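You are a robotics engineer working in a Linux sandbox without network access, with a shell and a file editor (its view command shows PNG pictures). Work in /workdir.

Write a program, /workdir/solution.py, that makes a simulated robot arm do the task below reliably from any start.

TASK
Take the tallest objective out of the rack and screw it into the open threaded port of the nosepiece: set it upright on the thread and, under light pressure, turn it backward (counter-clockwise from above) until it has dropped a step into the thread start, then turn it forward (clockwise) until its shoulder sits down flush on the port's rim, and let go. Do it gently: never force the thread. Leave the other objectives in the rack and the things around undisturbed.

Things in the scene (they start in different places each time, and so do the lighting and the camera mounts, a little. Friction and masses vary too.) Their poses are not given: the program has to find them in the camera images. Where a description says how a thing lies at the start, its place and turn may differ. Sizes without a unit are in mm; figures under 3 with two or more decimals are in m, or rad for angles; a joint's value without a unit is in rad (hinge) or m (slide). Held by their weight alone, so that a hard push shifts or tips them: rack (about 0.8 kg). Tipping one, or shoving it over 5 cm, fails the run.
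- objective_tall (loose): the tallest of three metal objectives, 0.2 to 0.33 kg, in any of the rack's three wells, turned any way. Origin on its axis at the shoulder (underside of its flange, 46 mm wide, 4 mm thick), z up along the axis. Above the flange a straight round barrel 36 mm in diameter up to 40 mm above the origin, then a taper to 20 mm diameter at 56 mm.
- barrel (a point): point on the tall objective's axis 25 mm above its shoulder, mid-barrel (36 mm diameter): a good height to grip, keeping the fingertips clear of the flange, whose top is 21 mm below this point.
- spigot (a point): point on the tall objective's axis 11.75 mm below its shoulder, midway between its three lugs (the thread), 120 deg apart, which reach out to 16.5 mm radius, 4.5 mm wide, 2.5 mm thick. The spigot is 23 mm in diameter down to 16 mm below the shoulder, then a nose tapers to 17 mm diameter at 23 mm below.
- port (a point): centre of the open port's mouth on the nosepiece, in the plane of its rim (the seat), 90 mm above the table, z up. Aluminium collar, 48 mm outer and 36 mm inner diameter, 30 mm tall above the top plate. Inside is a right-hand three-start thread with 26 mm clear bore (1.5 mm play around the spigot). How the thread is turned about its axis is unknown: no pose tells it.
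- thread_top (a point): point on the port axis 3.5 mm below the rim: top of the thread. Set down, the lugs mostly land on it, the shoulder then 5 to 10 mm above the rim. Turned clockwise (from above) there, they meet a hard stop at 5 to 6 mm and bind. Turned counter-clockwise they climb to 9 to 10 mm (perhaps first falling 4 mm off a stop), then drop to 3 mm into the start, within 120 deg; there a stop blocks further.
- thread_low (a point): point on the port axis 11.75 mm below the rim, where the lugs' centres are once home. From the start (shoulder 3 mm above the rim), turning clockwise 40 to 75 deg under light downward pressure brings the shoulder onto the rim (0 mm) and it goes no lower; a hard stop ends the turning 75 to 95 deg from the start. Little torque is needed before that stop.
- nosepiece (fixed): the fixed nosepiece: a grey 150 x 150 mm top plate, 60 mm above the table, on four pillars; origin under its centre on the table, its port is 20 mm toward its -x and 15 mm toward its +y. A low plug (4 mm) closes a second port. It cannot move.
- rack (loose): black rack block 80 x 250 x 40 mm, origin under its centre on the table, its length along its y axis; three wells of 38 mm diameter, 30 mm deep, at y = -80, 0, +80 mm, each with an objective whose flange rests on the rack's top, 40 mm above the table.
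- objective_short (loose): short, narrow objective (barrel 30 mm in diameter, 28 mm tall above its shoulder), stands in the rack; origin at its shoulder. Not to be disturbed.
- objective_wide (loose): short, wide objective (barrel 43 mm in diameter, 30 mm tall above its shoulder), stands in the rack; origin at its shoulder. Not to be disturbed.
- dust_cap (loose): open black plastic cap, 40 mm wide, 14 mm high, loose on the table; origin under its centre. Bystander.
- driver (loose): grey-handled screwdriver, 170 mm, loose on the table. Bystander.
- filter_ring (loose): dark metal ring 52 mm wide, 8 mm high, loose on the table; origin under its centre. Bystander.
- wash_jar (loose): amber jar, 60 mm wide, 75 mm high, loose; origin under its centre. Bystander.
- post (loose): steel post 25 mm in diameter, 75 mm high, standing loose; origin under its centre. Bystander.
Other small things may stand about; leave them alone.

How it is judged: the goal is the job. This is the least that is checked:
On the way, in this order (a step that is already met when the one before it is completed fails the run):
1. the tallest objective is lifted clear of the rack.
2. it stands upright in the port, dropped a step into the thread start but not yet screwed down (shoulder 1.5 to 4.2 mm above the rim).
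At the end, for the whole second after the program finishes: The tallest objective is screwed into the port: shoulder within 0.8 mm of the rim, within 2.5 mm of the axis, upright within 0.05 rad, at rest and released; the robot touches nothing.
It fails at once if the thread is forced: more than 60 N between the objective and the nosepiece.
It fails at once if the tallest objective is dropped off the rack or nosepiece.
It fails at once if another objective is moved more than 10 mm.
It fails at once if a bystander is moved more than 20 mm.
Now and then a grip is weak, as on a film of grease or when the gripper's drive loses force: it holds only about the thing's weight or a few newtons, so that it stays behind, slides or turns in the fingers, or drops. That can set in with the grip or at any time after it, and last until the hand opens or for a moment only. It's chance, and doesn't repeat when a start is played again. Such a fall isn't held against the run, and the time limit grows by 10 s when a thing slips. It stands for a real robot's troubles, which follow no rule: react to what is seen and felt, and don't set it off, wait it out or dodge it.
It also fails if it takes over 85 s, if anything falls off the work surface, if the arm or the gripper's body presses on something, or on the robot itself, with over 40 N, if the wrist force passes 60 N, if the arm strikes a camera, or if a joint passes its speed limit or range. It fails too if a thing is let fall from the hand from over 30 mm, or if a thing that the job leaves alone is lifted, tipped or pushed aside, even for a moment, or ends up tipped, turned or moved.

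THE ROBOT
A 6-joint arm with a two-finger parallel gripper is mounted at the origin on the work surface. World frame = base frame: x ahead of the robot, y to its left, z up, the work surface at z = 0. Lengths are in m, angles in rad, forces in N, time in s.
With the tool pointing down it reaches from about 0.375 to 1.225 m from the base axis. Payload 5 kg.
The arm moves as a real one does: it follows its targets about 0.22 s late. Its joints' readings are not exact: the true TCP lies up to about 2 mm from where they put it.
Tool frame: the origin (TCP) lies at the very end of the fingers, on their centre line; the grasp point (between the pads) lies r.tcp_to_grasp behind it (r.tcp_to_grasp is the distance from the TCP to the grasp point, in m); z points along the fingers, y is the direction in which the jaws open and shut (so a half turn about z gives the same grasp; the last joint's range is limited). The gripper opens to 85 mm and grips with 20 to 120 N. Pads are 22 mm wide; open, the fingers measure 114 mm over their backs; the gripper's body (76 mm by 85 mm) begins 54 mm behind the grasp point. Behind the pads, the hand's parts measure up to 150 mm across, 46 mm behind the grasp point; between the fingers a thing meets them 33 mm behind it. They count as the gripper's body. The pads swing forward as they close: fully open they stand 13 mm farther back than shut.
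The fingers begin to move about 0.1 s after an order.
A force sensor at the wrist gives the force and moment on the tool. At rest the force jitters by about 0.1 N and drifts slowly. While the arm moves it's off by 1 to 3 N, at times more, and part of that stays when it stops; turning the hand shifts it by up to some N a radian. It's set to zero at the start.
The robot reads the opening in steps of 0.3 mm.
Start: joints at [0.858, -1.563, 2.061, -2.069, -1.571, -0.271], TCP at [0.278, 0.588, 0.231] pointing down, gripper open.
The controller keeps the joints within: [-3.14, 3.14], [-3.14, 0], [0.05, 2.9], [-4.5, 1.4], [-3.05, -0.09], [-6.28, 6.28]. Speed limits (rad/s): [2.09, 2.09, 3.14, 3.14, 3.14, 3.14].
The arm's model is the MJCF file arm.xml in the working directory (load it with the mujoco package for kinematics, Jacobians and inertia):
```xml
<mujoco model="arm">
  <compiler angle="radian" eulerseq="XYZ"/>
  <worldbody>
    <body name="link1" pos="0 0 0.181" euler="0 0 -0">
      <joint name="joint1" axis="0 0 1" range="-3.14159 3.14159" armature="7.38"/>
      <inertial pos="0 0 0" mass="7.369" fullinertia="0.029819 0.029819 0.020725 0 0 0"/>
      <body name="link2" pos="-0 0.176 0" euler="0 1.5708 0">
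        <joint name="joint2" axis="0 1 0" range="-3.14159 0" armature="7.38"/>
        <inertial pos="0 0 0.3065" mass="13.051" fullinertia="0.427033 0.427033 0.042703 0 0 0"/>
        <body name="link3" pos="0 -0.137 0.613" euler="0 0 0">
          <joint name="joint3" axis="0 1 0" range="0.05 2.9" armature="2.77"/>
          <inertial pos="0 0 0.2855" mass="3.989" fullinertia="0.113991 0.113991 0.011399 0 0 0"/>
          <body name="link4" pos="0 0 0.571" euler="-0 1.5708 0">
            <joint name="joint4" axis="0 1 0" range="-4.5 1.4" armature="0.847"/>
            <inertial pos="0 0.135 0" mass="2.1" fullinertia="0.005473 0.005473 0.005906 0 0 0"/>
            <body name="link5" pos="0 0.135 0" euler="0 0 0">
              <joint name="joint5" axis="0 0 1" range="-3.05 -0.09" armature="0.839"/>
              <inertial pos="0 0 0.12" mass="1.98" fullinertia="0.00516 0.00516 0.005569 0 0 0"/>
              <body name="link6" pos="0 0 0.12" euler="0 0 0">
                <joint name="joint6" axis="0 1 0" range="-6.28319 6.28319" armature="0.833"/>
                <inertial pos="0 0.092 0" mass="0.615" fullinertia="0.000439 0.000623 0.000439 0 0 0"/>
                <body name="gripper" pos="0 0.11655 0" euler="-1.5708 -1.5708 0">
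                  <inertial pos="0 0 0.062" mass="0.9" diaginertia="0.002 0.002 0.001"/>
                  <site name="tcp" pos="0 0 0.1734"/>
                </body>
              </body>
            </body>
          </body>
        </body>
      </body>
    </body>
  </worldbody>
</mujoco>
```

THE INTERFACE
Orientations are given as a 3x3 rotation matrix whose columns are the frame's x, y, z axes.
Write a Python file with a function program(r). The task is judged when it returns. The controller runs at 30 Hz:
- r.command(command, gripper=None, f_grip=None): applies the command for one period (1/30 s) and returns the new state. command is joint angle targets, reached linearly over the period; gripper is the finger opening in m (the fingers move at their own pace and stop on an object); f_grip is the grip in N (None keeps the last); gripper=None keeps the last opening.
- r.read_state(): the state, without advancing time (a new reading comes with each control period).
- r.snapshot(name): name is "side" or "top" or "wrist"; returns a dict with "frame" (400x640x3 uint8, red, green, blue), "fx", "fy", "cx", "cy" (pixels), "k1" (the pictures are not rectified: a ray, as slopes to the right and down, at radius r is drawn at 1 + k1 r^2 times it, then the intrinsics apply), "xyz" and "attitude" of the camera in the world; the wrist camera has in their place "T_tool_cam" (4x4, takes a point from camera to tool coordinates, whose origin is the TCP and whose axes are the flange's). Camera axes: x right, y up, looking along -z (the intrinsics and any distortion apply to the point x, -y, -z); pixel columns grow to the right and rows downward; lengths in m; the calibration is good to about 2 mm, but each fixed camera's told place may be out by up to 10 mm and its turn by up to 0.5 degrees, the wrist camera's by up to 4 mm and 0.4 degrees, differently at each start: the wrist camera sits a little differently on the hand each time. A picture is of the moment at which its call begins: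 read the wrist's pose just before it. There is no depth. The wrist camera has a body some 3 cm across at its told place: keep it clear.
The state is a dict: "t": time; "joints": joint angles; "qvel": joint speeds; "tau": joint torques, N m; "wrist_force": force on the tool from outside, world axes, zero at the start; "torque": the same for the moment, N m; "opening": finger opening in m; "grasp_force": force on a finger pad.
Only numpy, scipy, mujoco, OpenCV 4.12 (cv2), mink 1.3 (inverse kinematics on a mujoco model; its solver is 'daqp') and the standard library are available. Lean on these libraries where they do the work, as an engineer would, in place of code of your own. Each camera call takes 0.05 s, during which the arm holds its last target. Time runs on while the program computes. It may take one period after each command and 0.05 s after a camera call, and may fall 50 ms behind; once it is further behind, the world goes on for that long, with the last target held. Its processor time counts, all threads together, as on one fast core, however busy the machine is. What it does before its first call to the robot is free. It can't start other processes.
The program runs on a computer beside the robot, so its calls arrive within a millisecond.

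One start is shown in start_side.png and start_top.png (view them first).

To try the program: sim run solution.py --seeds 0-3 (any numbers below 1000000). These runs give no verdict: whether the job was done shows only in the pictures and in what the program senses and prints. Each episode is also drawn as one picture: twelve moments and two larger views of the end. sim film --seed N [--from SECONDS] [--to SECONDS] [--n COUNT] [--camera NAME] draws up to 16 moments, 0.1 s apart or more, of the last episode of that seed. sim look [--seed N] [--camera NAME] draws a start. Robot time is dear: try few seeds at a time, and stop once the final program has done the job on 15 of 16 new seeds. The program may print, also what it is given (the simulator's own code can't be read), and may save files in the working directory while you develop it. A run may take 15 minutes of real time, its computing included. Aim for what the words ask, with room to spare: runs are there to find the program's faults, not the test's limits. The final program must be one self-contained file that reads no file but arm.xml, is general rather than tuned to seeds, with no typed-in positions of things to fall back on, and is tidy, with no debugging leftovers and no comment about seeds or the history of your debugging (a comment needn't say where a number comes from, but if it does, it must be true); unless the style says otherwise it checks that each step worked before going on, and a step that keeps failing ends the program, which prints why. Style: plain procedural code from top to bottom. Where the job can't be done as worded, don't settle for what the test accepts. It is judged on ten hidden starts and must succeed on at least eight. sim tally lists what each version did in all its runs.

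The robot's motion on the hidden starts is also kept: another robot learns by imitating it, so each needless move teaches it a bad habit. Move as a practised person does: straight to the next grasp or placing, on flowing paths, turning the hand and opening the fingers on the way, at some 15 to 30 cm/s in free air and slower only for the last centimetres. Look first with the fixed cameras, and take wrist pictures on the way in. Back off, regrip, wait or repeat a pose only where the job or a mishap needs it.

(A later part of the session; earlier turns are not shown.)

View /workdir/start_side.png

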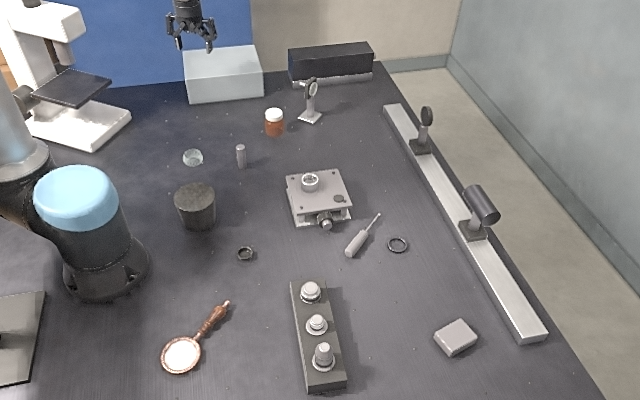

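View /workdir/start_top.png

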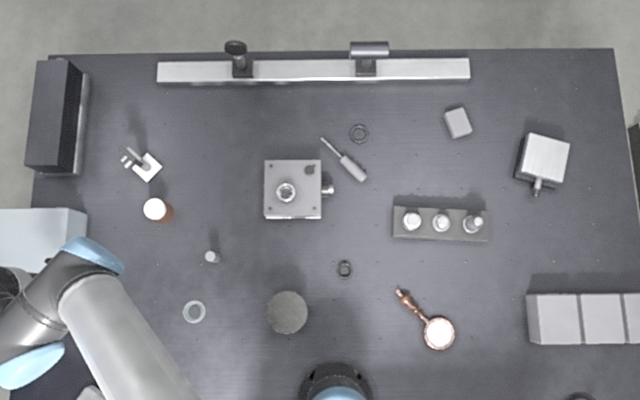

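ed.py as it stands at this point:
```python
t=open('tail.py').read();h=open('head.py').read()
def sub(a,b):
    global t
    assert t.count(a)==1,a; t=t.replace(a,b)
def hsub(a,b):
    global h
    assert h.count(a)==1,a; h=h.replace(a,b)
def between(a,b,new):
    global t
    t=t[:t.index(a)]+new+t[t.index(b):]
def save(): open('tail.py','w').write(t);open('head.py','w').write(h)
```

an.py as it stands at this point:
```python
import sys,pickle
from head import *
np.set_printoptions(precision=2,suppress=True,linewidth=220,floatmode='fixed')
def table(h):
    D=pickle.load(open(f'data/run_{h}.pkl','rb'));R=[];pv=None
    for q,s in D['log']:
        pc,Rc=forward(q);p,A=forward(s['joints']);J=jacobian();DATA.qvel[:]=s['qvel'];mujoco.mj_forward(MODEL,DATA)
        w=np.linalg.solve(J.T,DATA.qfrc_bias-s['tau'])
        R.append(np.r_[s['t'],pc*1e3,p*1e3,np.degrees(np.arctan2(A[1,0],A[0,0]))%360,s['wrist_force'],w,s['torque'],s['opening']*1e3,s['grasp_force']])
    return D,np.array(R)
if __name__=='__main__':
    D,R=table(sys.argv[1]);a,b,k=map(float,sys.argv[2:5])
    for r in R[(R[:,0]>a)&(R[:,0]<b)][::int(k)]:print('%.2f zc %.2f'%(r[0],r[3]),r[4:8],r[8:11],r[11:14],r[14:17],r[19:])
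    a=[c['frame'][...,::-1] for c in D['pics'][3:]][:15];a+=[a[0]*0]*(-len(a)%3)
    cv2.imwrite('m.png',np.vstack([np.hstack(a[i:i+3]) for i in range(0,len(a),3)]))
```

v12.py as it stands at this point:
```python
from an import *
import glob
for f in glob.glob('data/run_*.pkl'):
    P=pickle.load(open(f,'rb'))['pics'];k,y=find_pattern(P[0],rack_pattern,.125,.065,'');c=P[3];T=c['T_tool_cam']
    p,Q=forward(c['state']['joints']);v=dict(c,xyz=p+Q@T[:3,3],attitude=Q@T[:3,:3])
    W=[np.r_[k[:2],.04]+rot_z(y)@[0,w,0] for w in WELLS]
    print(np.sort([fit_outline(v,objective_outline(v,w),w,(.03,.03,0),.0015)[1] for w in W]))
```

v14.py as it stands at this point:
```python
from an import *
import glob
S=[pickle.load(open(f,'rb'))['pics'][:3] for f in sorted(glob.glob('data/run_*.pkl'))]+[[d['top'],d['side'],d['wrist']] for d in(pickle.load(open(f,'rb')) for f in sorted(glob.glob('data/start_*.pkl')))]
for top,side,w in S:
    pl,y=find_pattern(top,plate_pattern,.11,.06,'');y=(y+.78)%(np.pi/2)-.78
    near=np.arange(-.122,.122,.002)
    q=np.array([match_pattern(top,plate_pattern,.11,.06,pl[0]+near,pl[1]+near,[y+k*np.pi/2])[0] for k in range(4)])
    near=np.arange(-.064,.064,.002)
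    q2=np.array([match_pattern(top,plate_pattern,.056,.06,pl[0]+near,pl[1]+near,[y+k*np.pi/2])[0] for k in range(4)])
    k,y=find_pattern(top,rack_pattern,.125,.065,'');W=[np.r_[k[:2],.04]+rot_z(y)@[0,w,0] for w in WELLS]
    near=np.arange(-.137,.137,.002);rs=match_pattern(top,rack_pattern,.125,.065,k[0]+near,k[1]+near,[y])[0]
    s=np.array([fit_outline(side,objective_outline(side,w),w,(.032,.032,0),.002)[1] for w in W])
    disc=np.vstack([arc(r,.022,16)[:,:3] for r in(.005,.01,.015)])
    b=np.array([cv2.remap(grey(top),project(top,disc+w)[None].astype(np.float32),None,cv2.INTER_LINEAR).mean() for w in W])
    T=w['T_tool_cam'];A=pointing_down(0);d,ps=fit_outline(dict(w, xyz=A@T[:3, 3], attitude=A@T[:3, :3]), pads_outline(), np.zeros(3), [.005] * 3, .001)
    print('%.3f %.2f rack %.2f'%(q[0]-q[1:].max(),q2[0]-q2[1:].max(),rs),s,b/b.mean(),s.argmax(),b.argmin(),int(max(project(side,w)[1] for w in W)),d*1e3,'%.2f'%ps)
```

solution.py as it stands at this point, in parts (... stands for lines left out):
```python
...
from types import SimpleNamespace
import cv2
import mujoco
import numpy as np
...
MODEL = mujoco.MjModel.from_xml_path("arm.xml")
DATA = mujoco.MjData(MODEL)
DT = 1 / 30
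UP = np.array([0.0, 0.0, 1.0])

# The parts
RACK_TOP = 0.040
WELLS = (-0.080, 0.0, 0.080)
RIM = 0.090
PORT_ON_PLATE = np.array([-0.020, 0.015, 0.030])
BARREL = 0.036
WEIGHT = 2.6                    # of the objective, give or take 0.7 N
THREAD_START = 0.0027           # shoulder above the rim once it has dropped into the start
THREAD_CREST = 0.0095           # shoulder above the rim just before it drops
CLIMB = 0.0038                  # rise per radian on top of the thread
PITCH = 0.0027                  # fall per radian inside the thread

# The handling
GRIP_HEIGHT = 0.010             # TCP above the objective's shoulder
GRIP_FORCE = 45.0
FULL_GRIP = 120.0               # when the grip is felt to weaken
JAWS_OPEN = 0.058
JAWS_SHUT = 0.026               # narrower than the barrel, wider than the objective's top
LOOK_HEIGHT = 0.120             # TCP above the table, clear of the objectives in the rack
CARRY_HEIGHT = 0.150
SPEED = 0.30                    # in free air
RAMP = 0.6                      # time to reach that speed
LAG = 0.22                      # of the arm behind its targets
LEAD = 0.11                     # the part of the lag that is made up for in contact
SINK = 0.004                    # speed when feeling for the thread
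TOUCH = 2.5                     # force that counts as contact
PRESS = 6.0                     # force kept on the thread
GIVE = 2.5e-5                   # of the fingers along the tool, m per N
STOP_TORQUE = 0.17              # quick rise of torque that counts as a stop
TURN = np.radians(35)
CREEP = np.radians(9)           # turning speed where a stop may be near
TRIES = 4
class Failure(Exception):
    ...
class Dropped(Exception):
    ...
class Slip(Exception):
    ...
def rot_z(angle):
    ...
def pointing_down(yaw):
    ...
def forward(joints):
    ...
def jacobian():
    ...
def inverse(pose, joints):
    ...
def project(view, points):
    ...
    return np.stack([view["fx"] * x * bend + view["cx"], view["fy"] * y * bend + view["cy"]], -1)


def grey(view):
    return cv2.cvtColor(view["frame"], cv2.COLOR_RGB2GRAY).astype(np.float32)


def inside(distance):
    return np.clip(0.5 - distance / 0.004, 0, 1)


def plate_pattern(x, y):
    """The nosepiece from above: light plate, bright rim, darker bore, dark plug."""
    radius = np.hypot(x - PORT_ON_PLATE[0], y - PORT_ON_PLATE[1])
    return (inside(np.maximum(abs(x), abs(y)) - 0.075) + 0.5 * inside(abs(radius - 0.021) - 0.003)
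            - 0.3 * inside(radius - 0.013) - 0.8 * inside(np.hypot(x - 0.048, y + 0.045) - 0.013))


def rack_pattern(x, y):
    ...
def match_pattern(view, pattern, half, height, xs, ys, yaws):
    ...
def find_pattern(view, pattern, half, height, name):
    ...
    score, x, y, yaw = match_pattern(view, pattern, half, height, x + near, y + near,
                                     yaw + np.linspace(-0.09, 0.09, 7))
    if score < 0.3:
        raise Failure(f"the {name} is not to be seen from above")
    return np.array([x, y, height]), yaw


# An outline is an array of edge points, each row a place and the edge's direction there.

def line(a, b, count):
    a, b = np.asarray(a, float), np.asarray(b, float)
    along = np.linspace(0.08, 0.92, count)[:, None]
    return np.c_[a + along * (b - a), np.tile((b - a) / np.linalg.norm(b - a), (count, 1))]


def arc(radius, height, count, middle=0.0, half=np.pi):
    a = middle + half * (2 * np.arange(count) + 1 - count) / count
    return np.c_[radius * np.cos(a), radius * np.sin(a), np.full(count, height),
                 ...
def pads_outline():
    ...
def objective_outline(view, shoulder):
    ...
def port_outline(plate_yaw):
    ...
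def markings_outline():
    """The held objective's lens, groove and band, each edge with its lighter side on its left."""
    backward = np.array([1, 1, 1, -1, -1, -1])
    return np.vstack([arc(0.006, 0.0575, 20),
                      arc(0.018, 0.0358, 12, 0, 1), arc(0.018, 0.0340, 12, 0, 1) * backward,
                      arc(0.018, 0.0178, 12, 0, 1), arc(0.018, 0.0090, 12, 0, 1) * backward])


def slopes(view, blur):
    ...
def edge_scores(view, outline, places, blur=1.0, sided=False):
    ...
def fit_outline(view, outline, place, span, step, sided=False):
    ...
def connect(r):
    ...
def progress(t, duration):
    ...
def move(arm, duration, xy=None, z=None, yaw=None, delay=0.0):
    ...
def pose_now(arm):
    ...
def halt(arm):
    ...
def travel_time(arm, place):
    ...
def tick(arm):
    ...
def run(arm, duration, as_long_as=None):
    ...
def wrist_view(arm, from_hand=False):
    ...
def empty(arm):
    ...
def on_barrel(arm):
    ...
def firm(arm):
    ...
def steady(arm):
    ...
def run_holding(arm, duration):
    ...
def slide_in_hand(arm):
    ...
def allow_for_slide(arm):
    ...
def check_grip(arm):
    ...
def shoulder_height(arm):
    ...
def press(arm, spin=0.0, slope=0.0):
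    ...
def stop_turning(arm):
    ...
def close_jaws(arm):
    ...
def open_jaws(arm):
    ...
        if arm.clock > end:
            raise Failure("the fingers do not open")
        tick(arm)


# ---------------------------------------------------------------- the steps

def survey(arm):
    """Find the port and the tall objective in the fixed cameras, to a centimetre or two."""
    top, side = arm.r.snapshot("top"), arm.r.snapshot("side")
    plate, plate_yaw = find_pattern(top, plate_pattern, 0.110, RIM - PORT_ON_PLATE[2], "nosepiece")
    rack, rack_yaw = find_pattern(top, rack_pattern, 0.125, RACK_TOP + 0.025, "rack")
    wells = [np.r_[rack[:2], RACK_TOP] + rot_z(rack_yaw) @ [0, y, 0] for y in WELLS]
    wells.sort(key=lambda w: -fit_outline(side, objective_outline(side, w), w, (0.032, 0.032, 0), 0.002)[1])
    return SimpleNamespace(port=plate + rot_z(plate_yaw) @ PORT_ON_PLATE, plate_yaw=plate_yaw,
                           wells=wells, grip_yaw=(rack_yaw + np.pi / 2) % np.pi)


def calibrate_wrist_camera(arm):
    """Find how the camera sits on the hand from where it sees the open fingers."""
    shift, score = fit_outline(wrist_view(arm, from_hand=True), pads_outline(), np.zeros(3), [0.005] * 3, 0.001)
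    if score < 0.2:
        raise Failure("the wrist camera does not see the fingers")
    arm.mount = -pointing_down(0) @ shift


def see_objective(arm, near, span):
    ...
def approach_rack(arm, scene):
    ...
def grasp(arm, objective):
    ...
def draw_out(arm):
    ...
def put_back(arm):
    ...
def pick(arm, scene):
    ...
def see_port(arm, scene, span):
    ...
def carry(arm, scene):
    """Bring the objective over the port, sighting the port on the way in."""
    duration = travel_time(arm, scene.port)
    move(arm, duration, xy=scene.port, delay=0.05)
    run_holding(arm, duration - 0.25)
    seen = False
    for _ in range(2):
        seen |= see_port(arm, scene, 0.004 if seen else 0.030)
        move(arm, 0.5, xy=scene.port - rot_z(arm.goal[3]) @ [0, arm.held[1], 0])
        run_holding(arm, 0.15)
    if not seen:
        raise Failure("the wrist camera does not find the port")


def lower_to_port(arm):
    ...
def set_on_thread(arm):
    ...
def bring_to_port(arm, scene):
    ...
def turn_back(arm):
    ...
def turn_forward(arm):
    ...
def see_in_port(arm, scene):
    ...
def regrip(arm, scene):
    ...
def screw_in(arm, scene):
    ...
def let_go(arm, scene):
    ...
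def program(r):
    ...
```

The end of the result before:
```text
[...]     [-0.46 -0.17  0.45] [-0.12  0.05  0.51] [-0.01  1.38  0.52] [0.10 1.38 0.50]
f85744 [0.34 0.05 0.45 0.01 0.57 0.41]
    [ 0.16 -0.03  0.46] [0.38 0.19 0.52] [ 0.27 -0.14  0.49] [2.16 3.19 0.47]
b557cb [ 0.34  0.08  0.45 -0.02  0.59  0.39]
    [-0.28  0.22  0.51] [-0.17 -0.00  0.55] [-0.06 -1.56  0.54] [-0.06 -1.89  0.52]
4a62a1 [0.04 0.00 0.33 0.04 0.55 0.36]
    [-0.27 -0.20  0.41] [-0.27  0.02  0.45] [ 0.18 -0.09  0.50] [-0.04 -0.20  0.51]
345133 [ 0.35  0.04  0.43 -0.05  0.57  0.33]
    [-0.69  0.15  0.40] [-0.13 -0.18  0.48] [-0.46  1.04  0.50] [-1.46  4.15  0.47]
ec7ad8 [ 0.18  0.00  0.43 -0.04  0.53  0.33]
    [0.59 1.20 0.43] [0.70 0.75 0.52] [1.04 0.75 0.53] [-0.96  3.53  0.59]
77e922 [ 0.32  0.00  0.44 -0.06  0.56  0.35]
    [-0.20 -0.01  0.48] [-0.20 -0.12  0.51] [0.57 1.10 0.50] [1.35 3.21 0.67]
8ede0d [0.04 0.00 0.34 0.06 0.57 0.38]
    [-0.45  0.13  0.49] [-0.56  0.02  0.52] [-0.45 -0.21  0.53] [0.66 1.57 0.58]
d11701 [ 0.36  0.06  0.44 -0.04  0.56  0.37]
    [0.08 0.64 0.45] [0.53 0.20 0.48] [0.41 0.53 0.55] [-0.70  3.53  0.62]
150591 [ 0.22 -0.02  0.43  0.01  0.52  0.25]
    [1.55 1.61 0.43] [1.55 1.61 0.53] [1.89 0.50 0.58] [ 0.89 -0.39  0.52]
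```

```bash
cd /workdir; python - <<'E'
from ed import *
hsub("BARREL = 0.036\n","PLUG_ON_PLATE = np.array([0.048, -0.045, 0.004])\nBARREL = 0.036\n")
hsub('''    return (inside(np.maximum''','''    plug = np.hypot(x - PLUG_ON_PLATE[0], y - PLUG_ON_PLATE[1])
    return (inside(np.maximum''')
hsub("np.hypot(x - 0.048, y + 0.045)","plug")
hsub("def inside(",'''def brightness(view, centre, radius):
    """Mean grey level of a level disc."""
    disc = np.vstack([arc(share * radius, 0, 16)[:, :3] for share in (0.33, 0.67, 1)])
    return cv2.remap(grey(view), project(view, centre + disc[None]).astype(np.float32), None, cv2.INTER_LINEAR).mean()


def inside(''')
between('def survey','def calibrate','''def plug_evidence(top, plate, yaw):
    """How much a dark disc shows where the plug would be if the square plate were turned so."""
    plug = plate + rot_z(yaw) @ PLUG_ON_PLATE
    return fit_outline(top, arc(0.014, 0, 24) * BACKWARD, plug, (0.008, 0.008, 0), 0.002, sided=True)[1]


def tall_evidence(top, side, well):
    """The tall objective shows by its outline from the side, and by its dull taper from above."""
    _, score = fit_outline(side, objective_outline(side, well), well, (0.032, 0.032, 0), 0.002)
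    return score - np.log(brightness(top, well + 0.022 * UP, 0.015) + 1)


def survey(arm):
    """Find the port and the tall objective in the fixed cameras, to a centimetre or two."""
    top, side = arm.r.snapshot("top"), arm.r.snapshot("side")
    plate, plate_yaw = find_pattern(top, plate_pattern, 0.110, RIM - PORT_ON_PLATE[2], "nosepiece")
    plate_yaw = max(plate_yaw + np.arange(4) * np.pi / 2, key=lambda yaw: plug_evidence(top, plate, yaw))
    rack, rack_yaw = find_pattern(top, rack_pattern, 0.125, RACK_TOP + 0.025, "rack")
    wells = [np.r_[rack[:2], RACK_TOP] + rot_z(rack_yaw) @ [0, y, 0] for y in WELLS]
    wells.sort(key=lambda well: -tall_evidence(top, side, well))
    return SimpleNamespace(port=plate + rot_z(plate_yaw) @ PORT_ON_PLATE, plate_yaw=plate_yaw,
                           wells=wells, grip_yaw=(rack_yaw + np.pi / 2) % np.pi)


''')
hsub("    backward = np.array([1, 1, 1, -1, -1, -1])\n","")
import ed; ed.h=ed.h.replace("* backward","* BACKWARD")
hsub("edge's direction there.\n\n","edge's direction there.\nBACKWARD = np.array([1, 1, 1, -1, -1, -1])      # times an outline: reverses its edges\n\n\n")
sub("pads_outline(), np.zeros(3), [0.005] * 3, 0.001)","pads_outline(), np.zeros(3),\n                               (0.005, 0.005, 0.006), 0.001)")
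sub('''    seen = False
    for _ in range(2):
        seen |= see_port(arm, scene, 0.004 if seen else 0.030)
''','''    seen = False
    for look in range(TRIES):
        seen = see_port(arm, scene, 0.004 if seen else 0.030)
''')
sub('''    if not seen:
        raise Failure("the wrist camera does not find''','''        if seen and look > 0:
            return
    raise Failure("the wrist camera does not find''')
save()
E
cat head.py tail.py > solution.py
cat > v16.py <<'E'
from an import *
from solution import *
import glob
S=[pickle.load(open(f,'rb'))['pics'][:3] for f in sorted(glob.glob('data/run_*.pkl'))]+[[d['top'],d['side'],d['wrist']] for d in(pickle.load(open(f,'rb')) for f in sorted(glob.glob('data/start_*.pkl')))]
A=[];B=[]
for top,side,w in S:
    pl,y=find_pattern(top,plate_pattern,.11,.06,'');y=(y+.78)%(np.pi/2)-.78
    q=[plug_evidence(top,pl,y+k*np.pi/2) for k in range(4)];A.append(q[0]-max(q[1:]))
    k,y=find_pattern(top,rack_pattern,.125,.065,'');e=sorted(tall_evidence(top,side,np.r_[k[:2],.04]+rot_z(y)@[0,w,0]) for w in WELLS);B.append(e[2]-e[1])
print(np.sort(A),np.sort(B),sep='\n')
E
python v16.py
```

```text
[0.37 0.40 0.40 0.41 0.42 0.43 0.44 0.44 0.44 0.44 0.44 0.45 0.45 0.45 0.45 0.45 0.46 0.46 0.46 0.46 0.46 0.46 0.46 0.47 0.47 0.47 0.47 0.47 0.48 0.48 0.48 0.49 0.49 0.49 0.49 0.50 0.50 0.50 0.50 0.50 0.51 0.51 0.53
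 0.60]
[0.26 0.28 0.29 0.33 0.33 0.33 0.35 0.36 0.36 0.36 0.36 0.37 0.37 0.38 0.38 0.38 0.39 0.40 0.40 0.41 0.41 0.42 0.43 0.43 0.44 0.45 0.45 0.45 0.45 0.45 0.46 0.46 0.46 0.47 0.48 0.48 0.49 0.49 0.50 0.50 0.54 0.55 0.57
 0.57]
```

```bash
cd /workdir; sim run solution.py --seeds 300-307
```

```text
seed 300: ran (18.42 s, 0.11 s of it while the program computed)
  peaks (forces smoothed over 0.04 s; joint_speed as a share of its limit): {'wrist_N': 12.33, 'joint_speed': 0.34}
  printed:
    the objective is screwed in, its shoulder 0.0 mm from the rim by feel
seed 301: ran (21.77 s, 0.06 s of it while the program computed)
  peaks (forces smoothed over 0.04 s; joint_speed as a share of its limit): {'wrist_N': 11.89, 'joint_speed': 0.37}
  printed:
    the grip did not hold: gripping again
    the objective is screwed in, its shoulder 0.1 mm from the rim by feel
seed 302: ran (19.93 s, 0.12 s of it while the program computed)
  peaks (forces smoothed over 0.04 s; joint_speed as a share of its limit): {'wrist_N': 11.08, 'joint_speed': 0.37}
  printed:
    the objective is screwed in, its shoulder 0.1 mm from the rim by feel
seed 303: ran (17.37 s)
  peaks (forces smoothed over 0.04 s; joint_speed as a share of its limit): {'wrist_N': 11.36, 'joint_speed': 0.4}
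  printed:
    the objective is screwed in, its shoulder 0.3 mm from the rim by feel
seed 304: ran (21.2 s, 0.07 s of it while the program computed)
  peaks (forces smoothed over 0.04 s; joint_speed as a share of its limit): {'wrist_N': 13.12, 'joint_speed': 0.34}
  printed:
    the grip did not hold: gripping again
    the grip gave on the way, so the objective may hang askew: gripping again
    the objective is screwed in, its shoulder 0.1 mm from the rim by feel
seed 305: ran (18.61 s, 0.06 s of it while the program computed)
  peaks (forces smoothed over 0.04 s; joint_speed as a share of its limit): {'wrist_N': 9.3, 'joint_speed': 0.36}
  printed:
    the objective is screwed in, its shoulder 0.1 mm from the rim by feel
seed 306: ran (21.05 s, 0.13 s of it while the program computed)
  peaks (forces smoothed over 0.04 s; joint_speed as a share of its limit): {'wrist_N': 11.01, 'joint_speed': 0.32}
  printed:
    the grip did not hold: gripping again
    the objective is screwed in, its shoulder 0.1 mm from the rim by feel
seed 307: ran (18.5 s)
  peaks (forces smoothed over 0.04 s; joint_speed as a share of its limit): {'wrist_N': 13.66, 'joint_speed': 0.37}
  printed:
    the objective is screwed in, its shoulder 0.0 mm from the rim by feel
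seed 300 drawn, picture: /workdir/pics/film_83_300.png
seed 301 drawn, picture: /workdir/pics/film_83_301.png
seed 302 drawn, picture: /workdir/pics/film_83_302.png
seed 303 drawn, picture: /workdir/pics/film_83_303.png
seed 304 drawn, picture: /workdir/pics/film_83_304.png
seed 305 drawn, picture: /workdir/pics/film_83_305.png
seed 306 drawn, picture: /workdir/pics/film_83_306.png
seed 307 drawn, picture: /workdir/pics/film_83_307.png
8 run
```

```bash
cd /workdir; sim run solution.py --seeds 308-315 | grep -v "drawn\|printed"
cat > ends.py <<'E'
import cv2,numpy as np,glob,sys
a=[]
for s in range(int(sys.argv[1]),int(sys.argv[2])+1):
    m=cv2.imread(sorted(glob.glob(f'pics/film_*_{s}.png'))[-1])[675:];a.append(cv2.resize(m,None,fx=.55,fy=.55,interpolation=cv2.INTER_AREA))
a+=[a[0]*0]*(-len(a)%3)
cv2.imwrite('m.png',np.vstack([np.hstack(a[i:i+3]) for i in range(0,len(a),3)]))
E
python ends.py 300 315
```

View /workdir/m.png

```text
seed 308: ran (17.42 s, 0.06 s of it while the program computed)
  peaks (forces smoothed over 0.04 s; joint_speed as a share of its limit): {'wrist_N': 11.96, 'joint_speed': 0.34}
    the objective is screwed in, its shoulder 0.1 mm from the rim by feel
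seed 309: ran (17.83 s, 0.05 s of it while the program computed)
  peaks (forces smoothed over 0.04 s; joint_speed as a share of its limit): {'wrist_N': 12.8, 'joint_speed': 0.35}
    the objective is screwed in, its shoulder 0.1 mm from the rim by feel
seed 310: ran (16.61 s, 0.06 s of it while the program computed)
  peaks (forces smoothed over 0.04 s; joint_speed as a share of its limit): {'wrist_N': 9.56, 'joint_speed': 0.29}
    the objective is screwed in, its shoulder 0.2 mm from the rim by feel
seed 311: ran (18.48 s)
  peaks (forces smoothed over 0.04 s; joint_speed as a share of its limit): {'wrist_N': 10.9, 'joint_speed': 0.29}
    the objective is screwed in, its shoulder 0.1 mm from the rim by feel
seed 312: ran (18.38 s)
  peaks (forces smoothed over 0.04 s; joint_speed as a share of its limit): {'wrist_N': 10.7, 'joint_speed': 0.42}
    the objective is screwed in, its shoulder 0.1 mm from the rim by feel
seed 313: ran (17.58 s)
  peaks (forces smoothed over 0.04 s; joint_speed as a share of its limit): {'wrist_N': 11.65, 'joint_speed': 0.33}
    the objective is screwed in, its shoulder 0.1 mm from the rim by feel
seed 314: ran (19.09 s, 0.11 s of it while the program computed)
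  peaks (forces smoothed over 0.04 s; joint_speed as a share of its limit): {'wrist_N': 9.79, 'joint_speed': 0.29}
    the objective is screwed in, its shoulder 0.1 mm from the rim by feel
seed 315: ran (19.99 s, 0.14 s of it while the program computed)
  peaks (forces smoothed over 0.04 s; joint_speed as a share of its limit): {'wrist_N': 9.58, 'joint_speed': 0.33}
    the objective is screwed in, its shoulder 0.1 mm from the rim by feel
8 run
```

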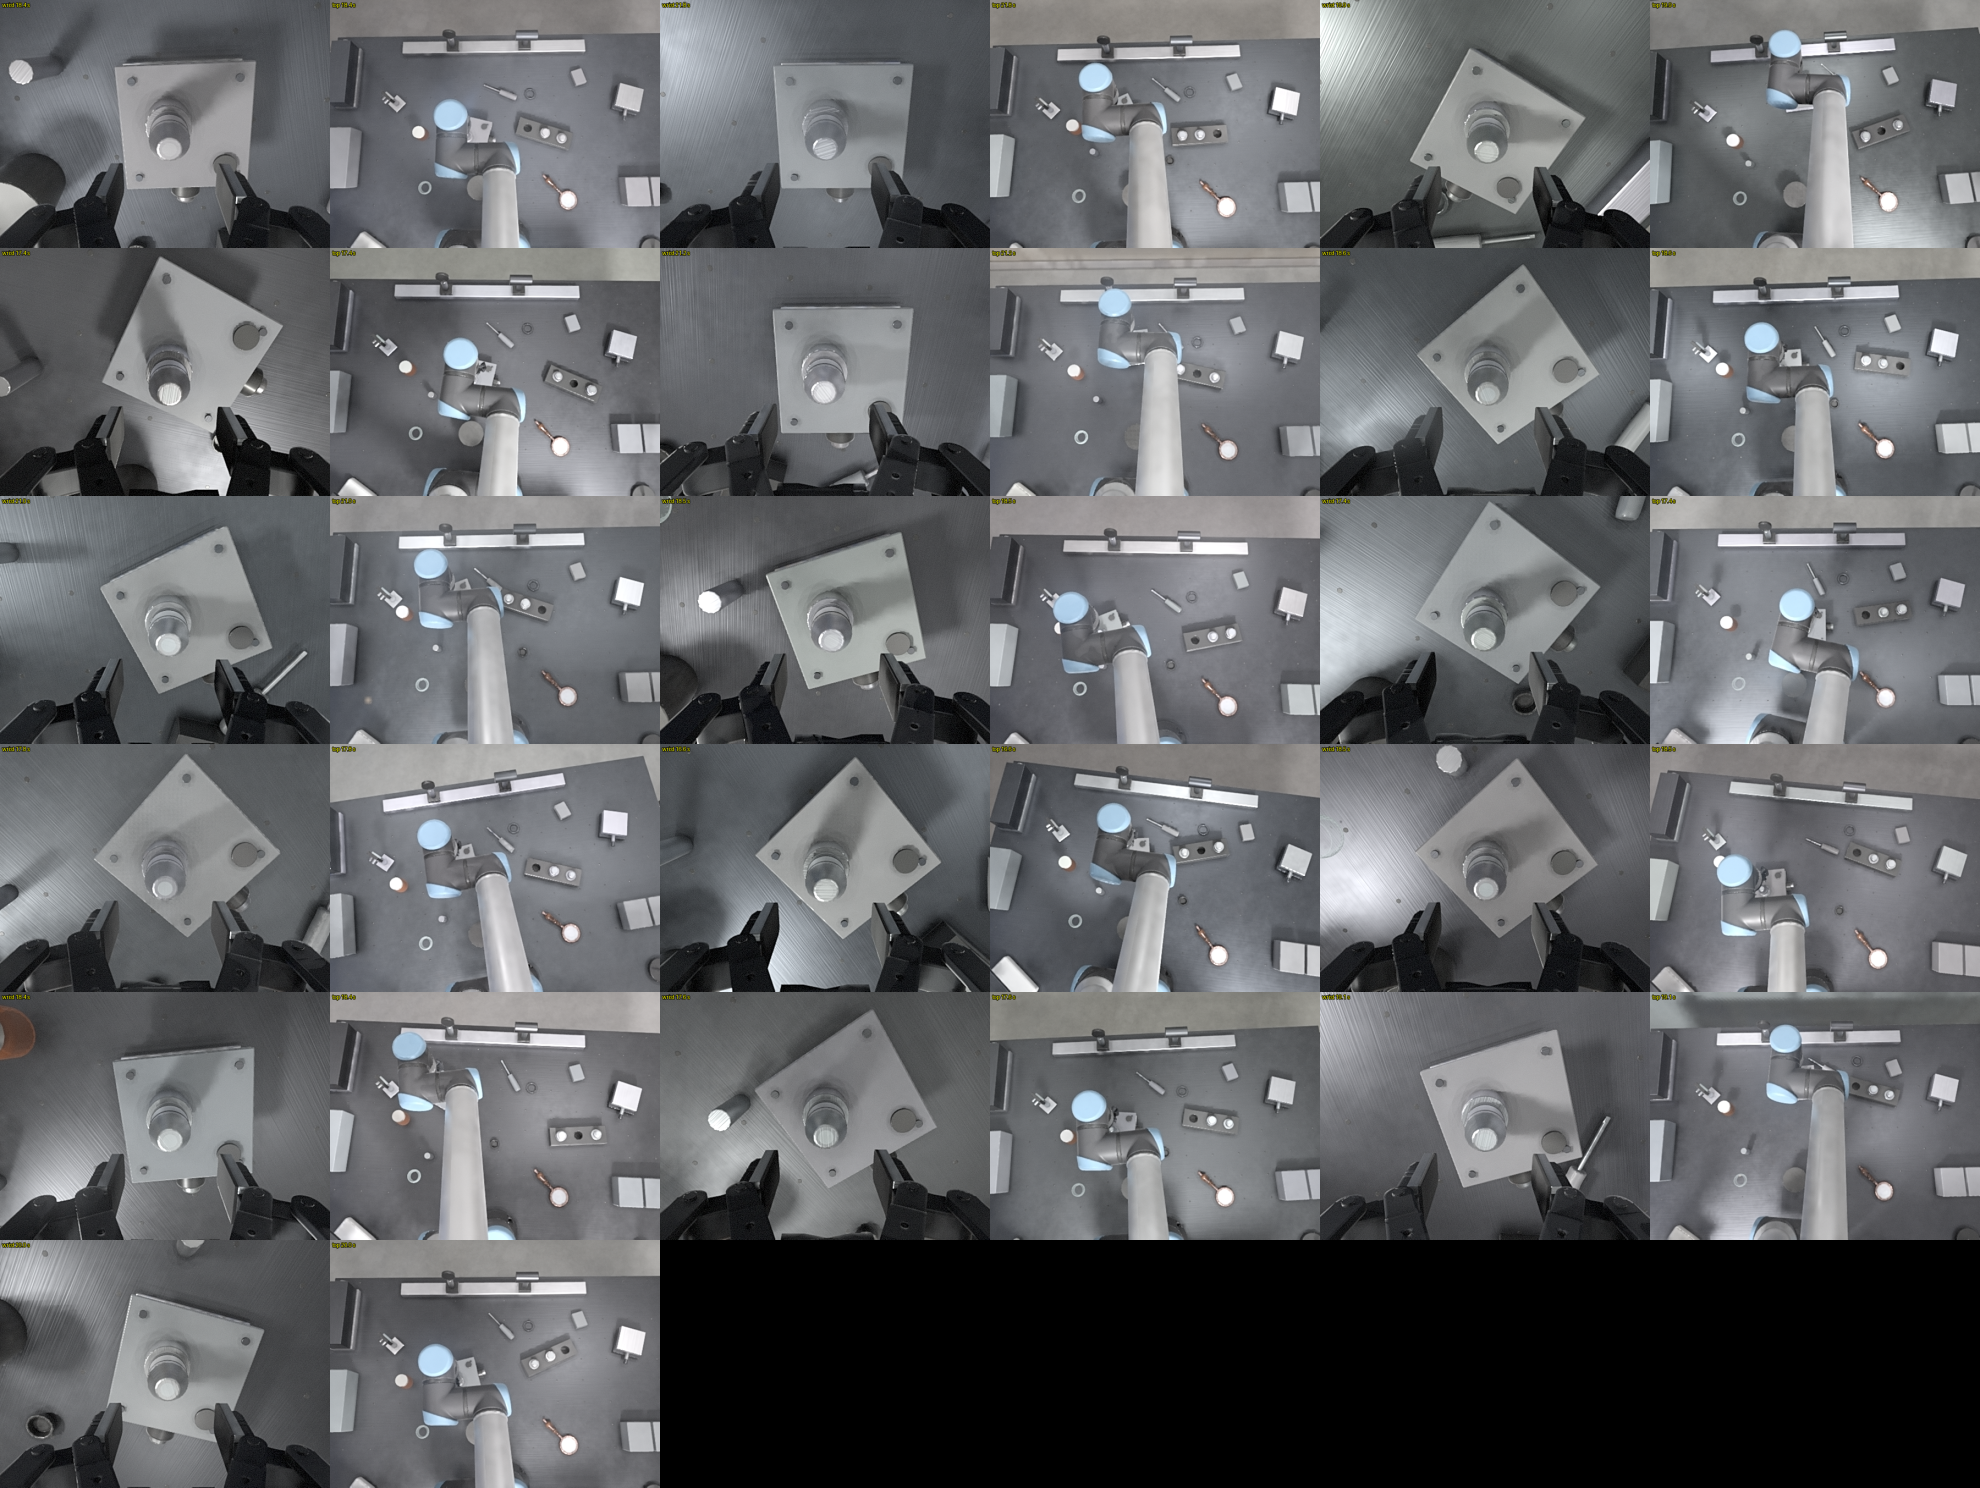

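```bash
cd /workdir; for s in 301 304 306; do sim film --seed $s --from 4.6 --to 6.8 --n 12 --camera wrist; done
python -c "
import cv2,glob,numpy as np
a=[cv2.imread(sorted(glob.glob(f'pics/part_*_{s}.png'))[-1]) for s in(301,304,306)];cv2.imwrite('m.png',np.vstack(a))"
cat head.py tail.py | cmp - solution.py; sed -n 1,62p solution.py; grep -n "seed\|pickle\|open(" solution.py; wc -l solution.py; sim tally | tail -30
```

View /workdir/m.png

```text
picture: /workdir/pics/part_1_301.png
picture: /workdir/pics/part_2_304.png
picture: /workdir/pics/part_3_306.png
"""Take the tallest objective out of the rack and screw it into the nosepiece's open port."""
from types import SimpleNamespace

import cv2
import mujoco
import numpy as np

cv2.setNumThreads(1)
MODEL = mujoco.MjModel.from_xml_path("arm.xml")
DATA = mujoco.MjData(MODEL)

DT = 1 / 30
UP = np.array([0.0, 0.0, 1.0])

# The parts
RACK_TOP = 0.040
WELLS = (-0.080, 0.0, 0.080)
RIM = 0.090
PORT_ON_PLATE = np.array([-0.020, 0.015, 0.030])
PLUG_ON_PLATE = np.array([0.048, -0.045, 0.004])
BARREL = 0.036
WEIGHT = 2.6                    # of the objective, give or take 0.7 N
THREAD_START = 0.0027           # shoulder above the rim once it has dropped into the start
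THREAD_CREST = 0.0095           # shoulder above the rim just before it drops
CLIMB = 0.0038                  # rise per radian on top of the thread
PITCH = 0.0027                  # fall per radian inside the thread

# The handling
GRIP_HEIGHT = 0.010             # TCP above the objective's shoulder
GRIP_FORCE = 45.0
FULL_GRIP = 120.0               # when the grip is felt to weaken
JAWS_OPEN = 0.058
JAWS_SHUT = 0.026               # narrower than the barrel, wider than the objective's top
LOOK_HEIGHT = 0.120             # TCP above the table, clear of the objectives in the rack
CARRY_HEIGHT = 0.150
SPEED = 0.30                    # in free air
RAMP = 0.6                      # time to reach that speed
LAG = 0.22                      # of the arm behind its targets
LEAD = 0.11                     # the part of the lag that is made up for in contact
SINK = 0.004                    # speed when feeling for the thread
TOUCH = 2.5                     # force that counts as contact
PRESS = 6.0                     # force kept on the thread
GIVE = 2.5e-5                   # of the fingers along the tool, m per N
STOP_TORQUE = 0.17              # quick rise of torque that counts as a stop
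TURN = np.radians(35)
CREEP = np.radians(9)           # turning speed where a stop may be near
TRIES = 4


class Failure(Exception):
    """A step could not be done; the text says why."""


class Dropped(Exception):
    """The objective has left the fingers."""


class Slip(Exception):
    """The objective did not follow the fingers; the text says how."""


# ---------------------------------------------------------------- kinematics
743 solution.py
version 1, grab.py: 36 runs, on seeds 0-11,200-223; peak wrist force 0 N, highest fall 0 mm, largest shift of a thing to be left alone 0 mm
version 2, fly.py: 3 runs, on seeds 1,3,5; peak wrist force 2 N, highest fall 0 mm, largest shift of a thing to be left alone 0 mm
version 3, exp.py: 2 runs, on seeds 1,3; peak wrist force 21 N, highest fall 0 mm, largest shift of a thing to be left alone 0 mm
version 4, dev.py: 6 runs, on seeds 0-5; peak wrist force 0 N, highest fall 0 mm, largest shift of a thing to be left alone 0 mm
version 5, dev.py: 4 runs, on seeds 0-3; peak wrist force 72 N, highest fall 0 mm, largest shift of a thing to be left alone 0 mm
version 6, dev.py: 8 runs, on seeds 3-10; peak wrist force 14 N, highest fall 0 mm, largest shift of a thing to be left alone 0 mm
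version 7, dev.py: 6 runs, on seeds 0-3,5-6; peak wrist force 19 N, highest fall 19 mm, largest shift of a thing to be left alone 0 mm
version 8, dev.py: 2 runs, on seeds 6,11; peak wrist force 14 N, highest fall 2 mm, largest shift of a thing to be left alone 0 mm
version 9, dev.py: 8 runs, on seeds 100-107; peak wrist force 12 N, highest fall 0 mm, largest shift of a thing to be left alone 0 mm
version 10, solution.py as it stands: 16 runs, on seeds 300-315; peak wrist force 14 N, highest fall 0 mm, largest shift of a thing to be left alone 0 mm
```

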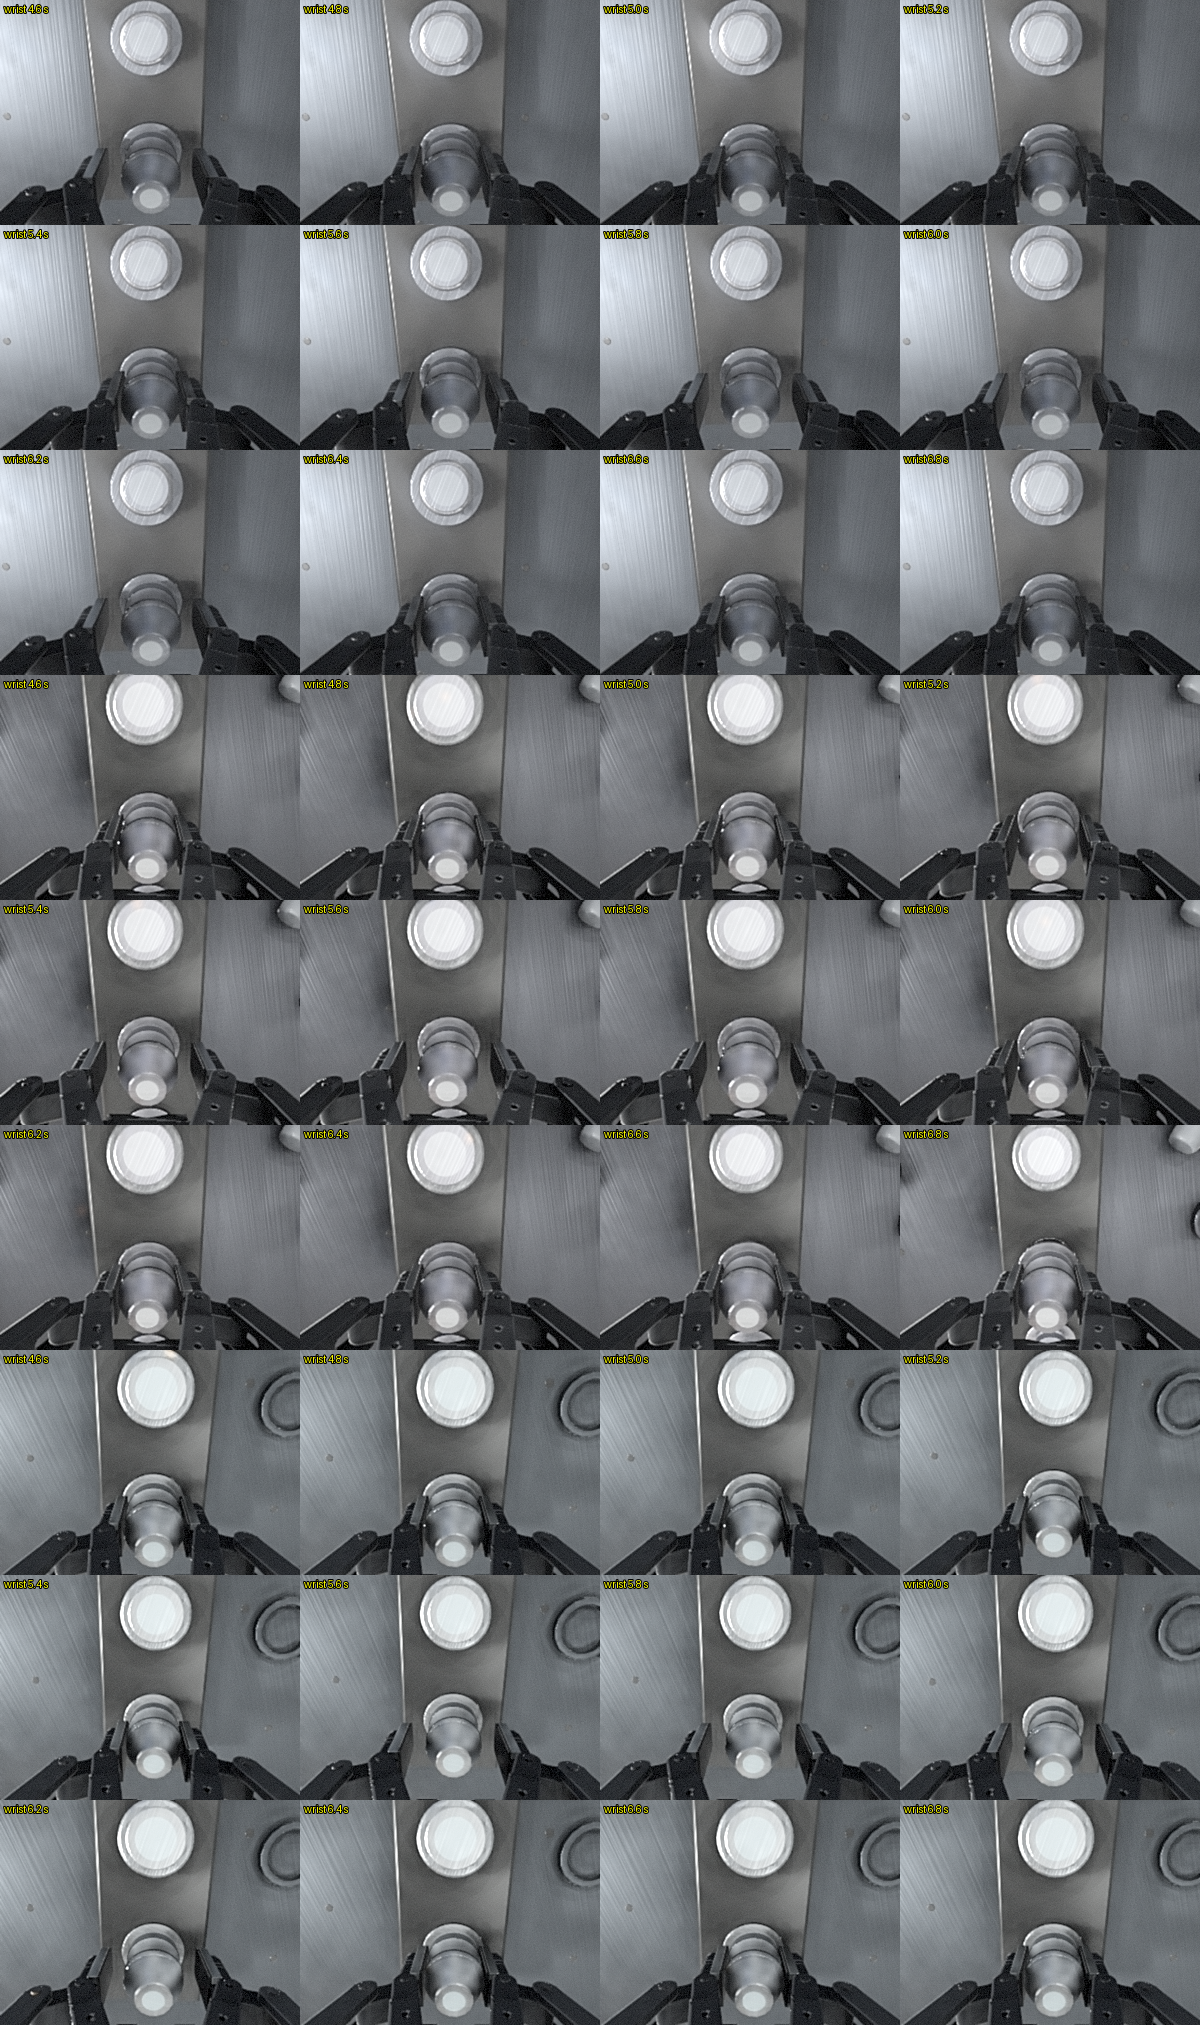

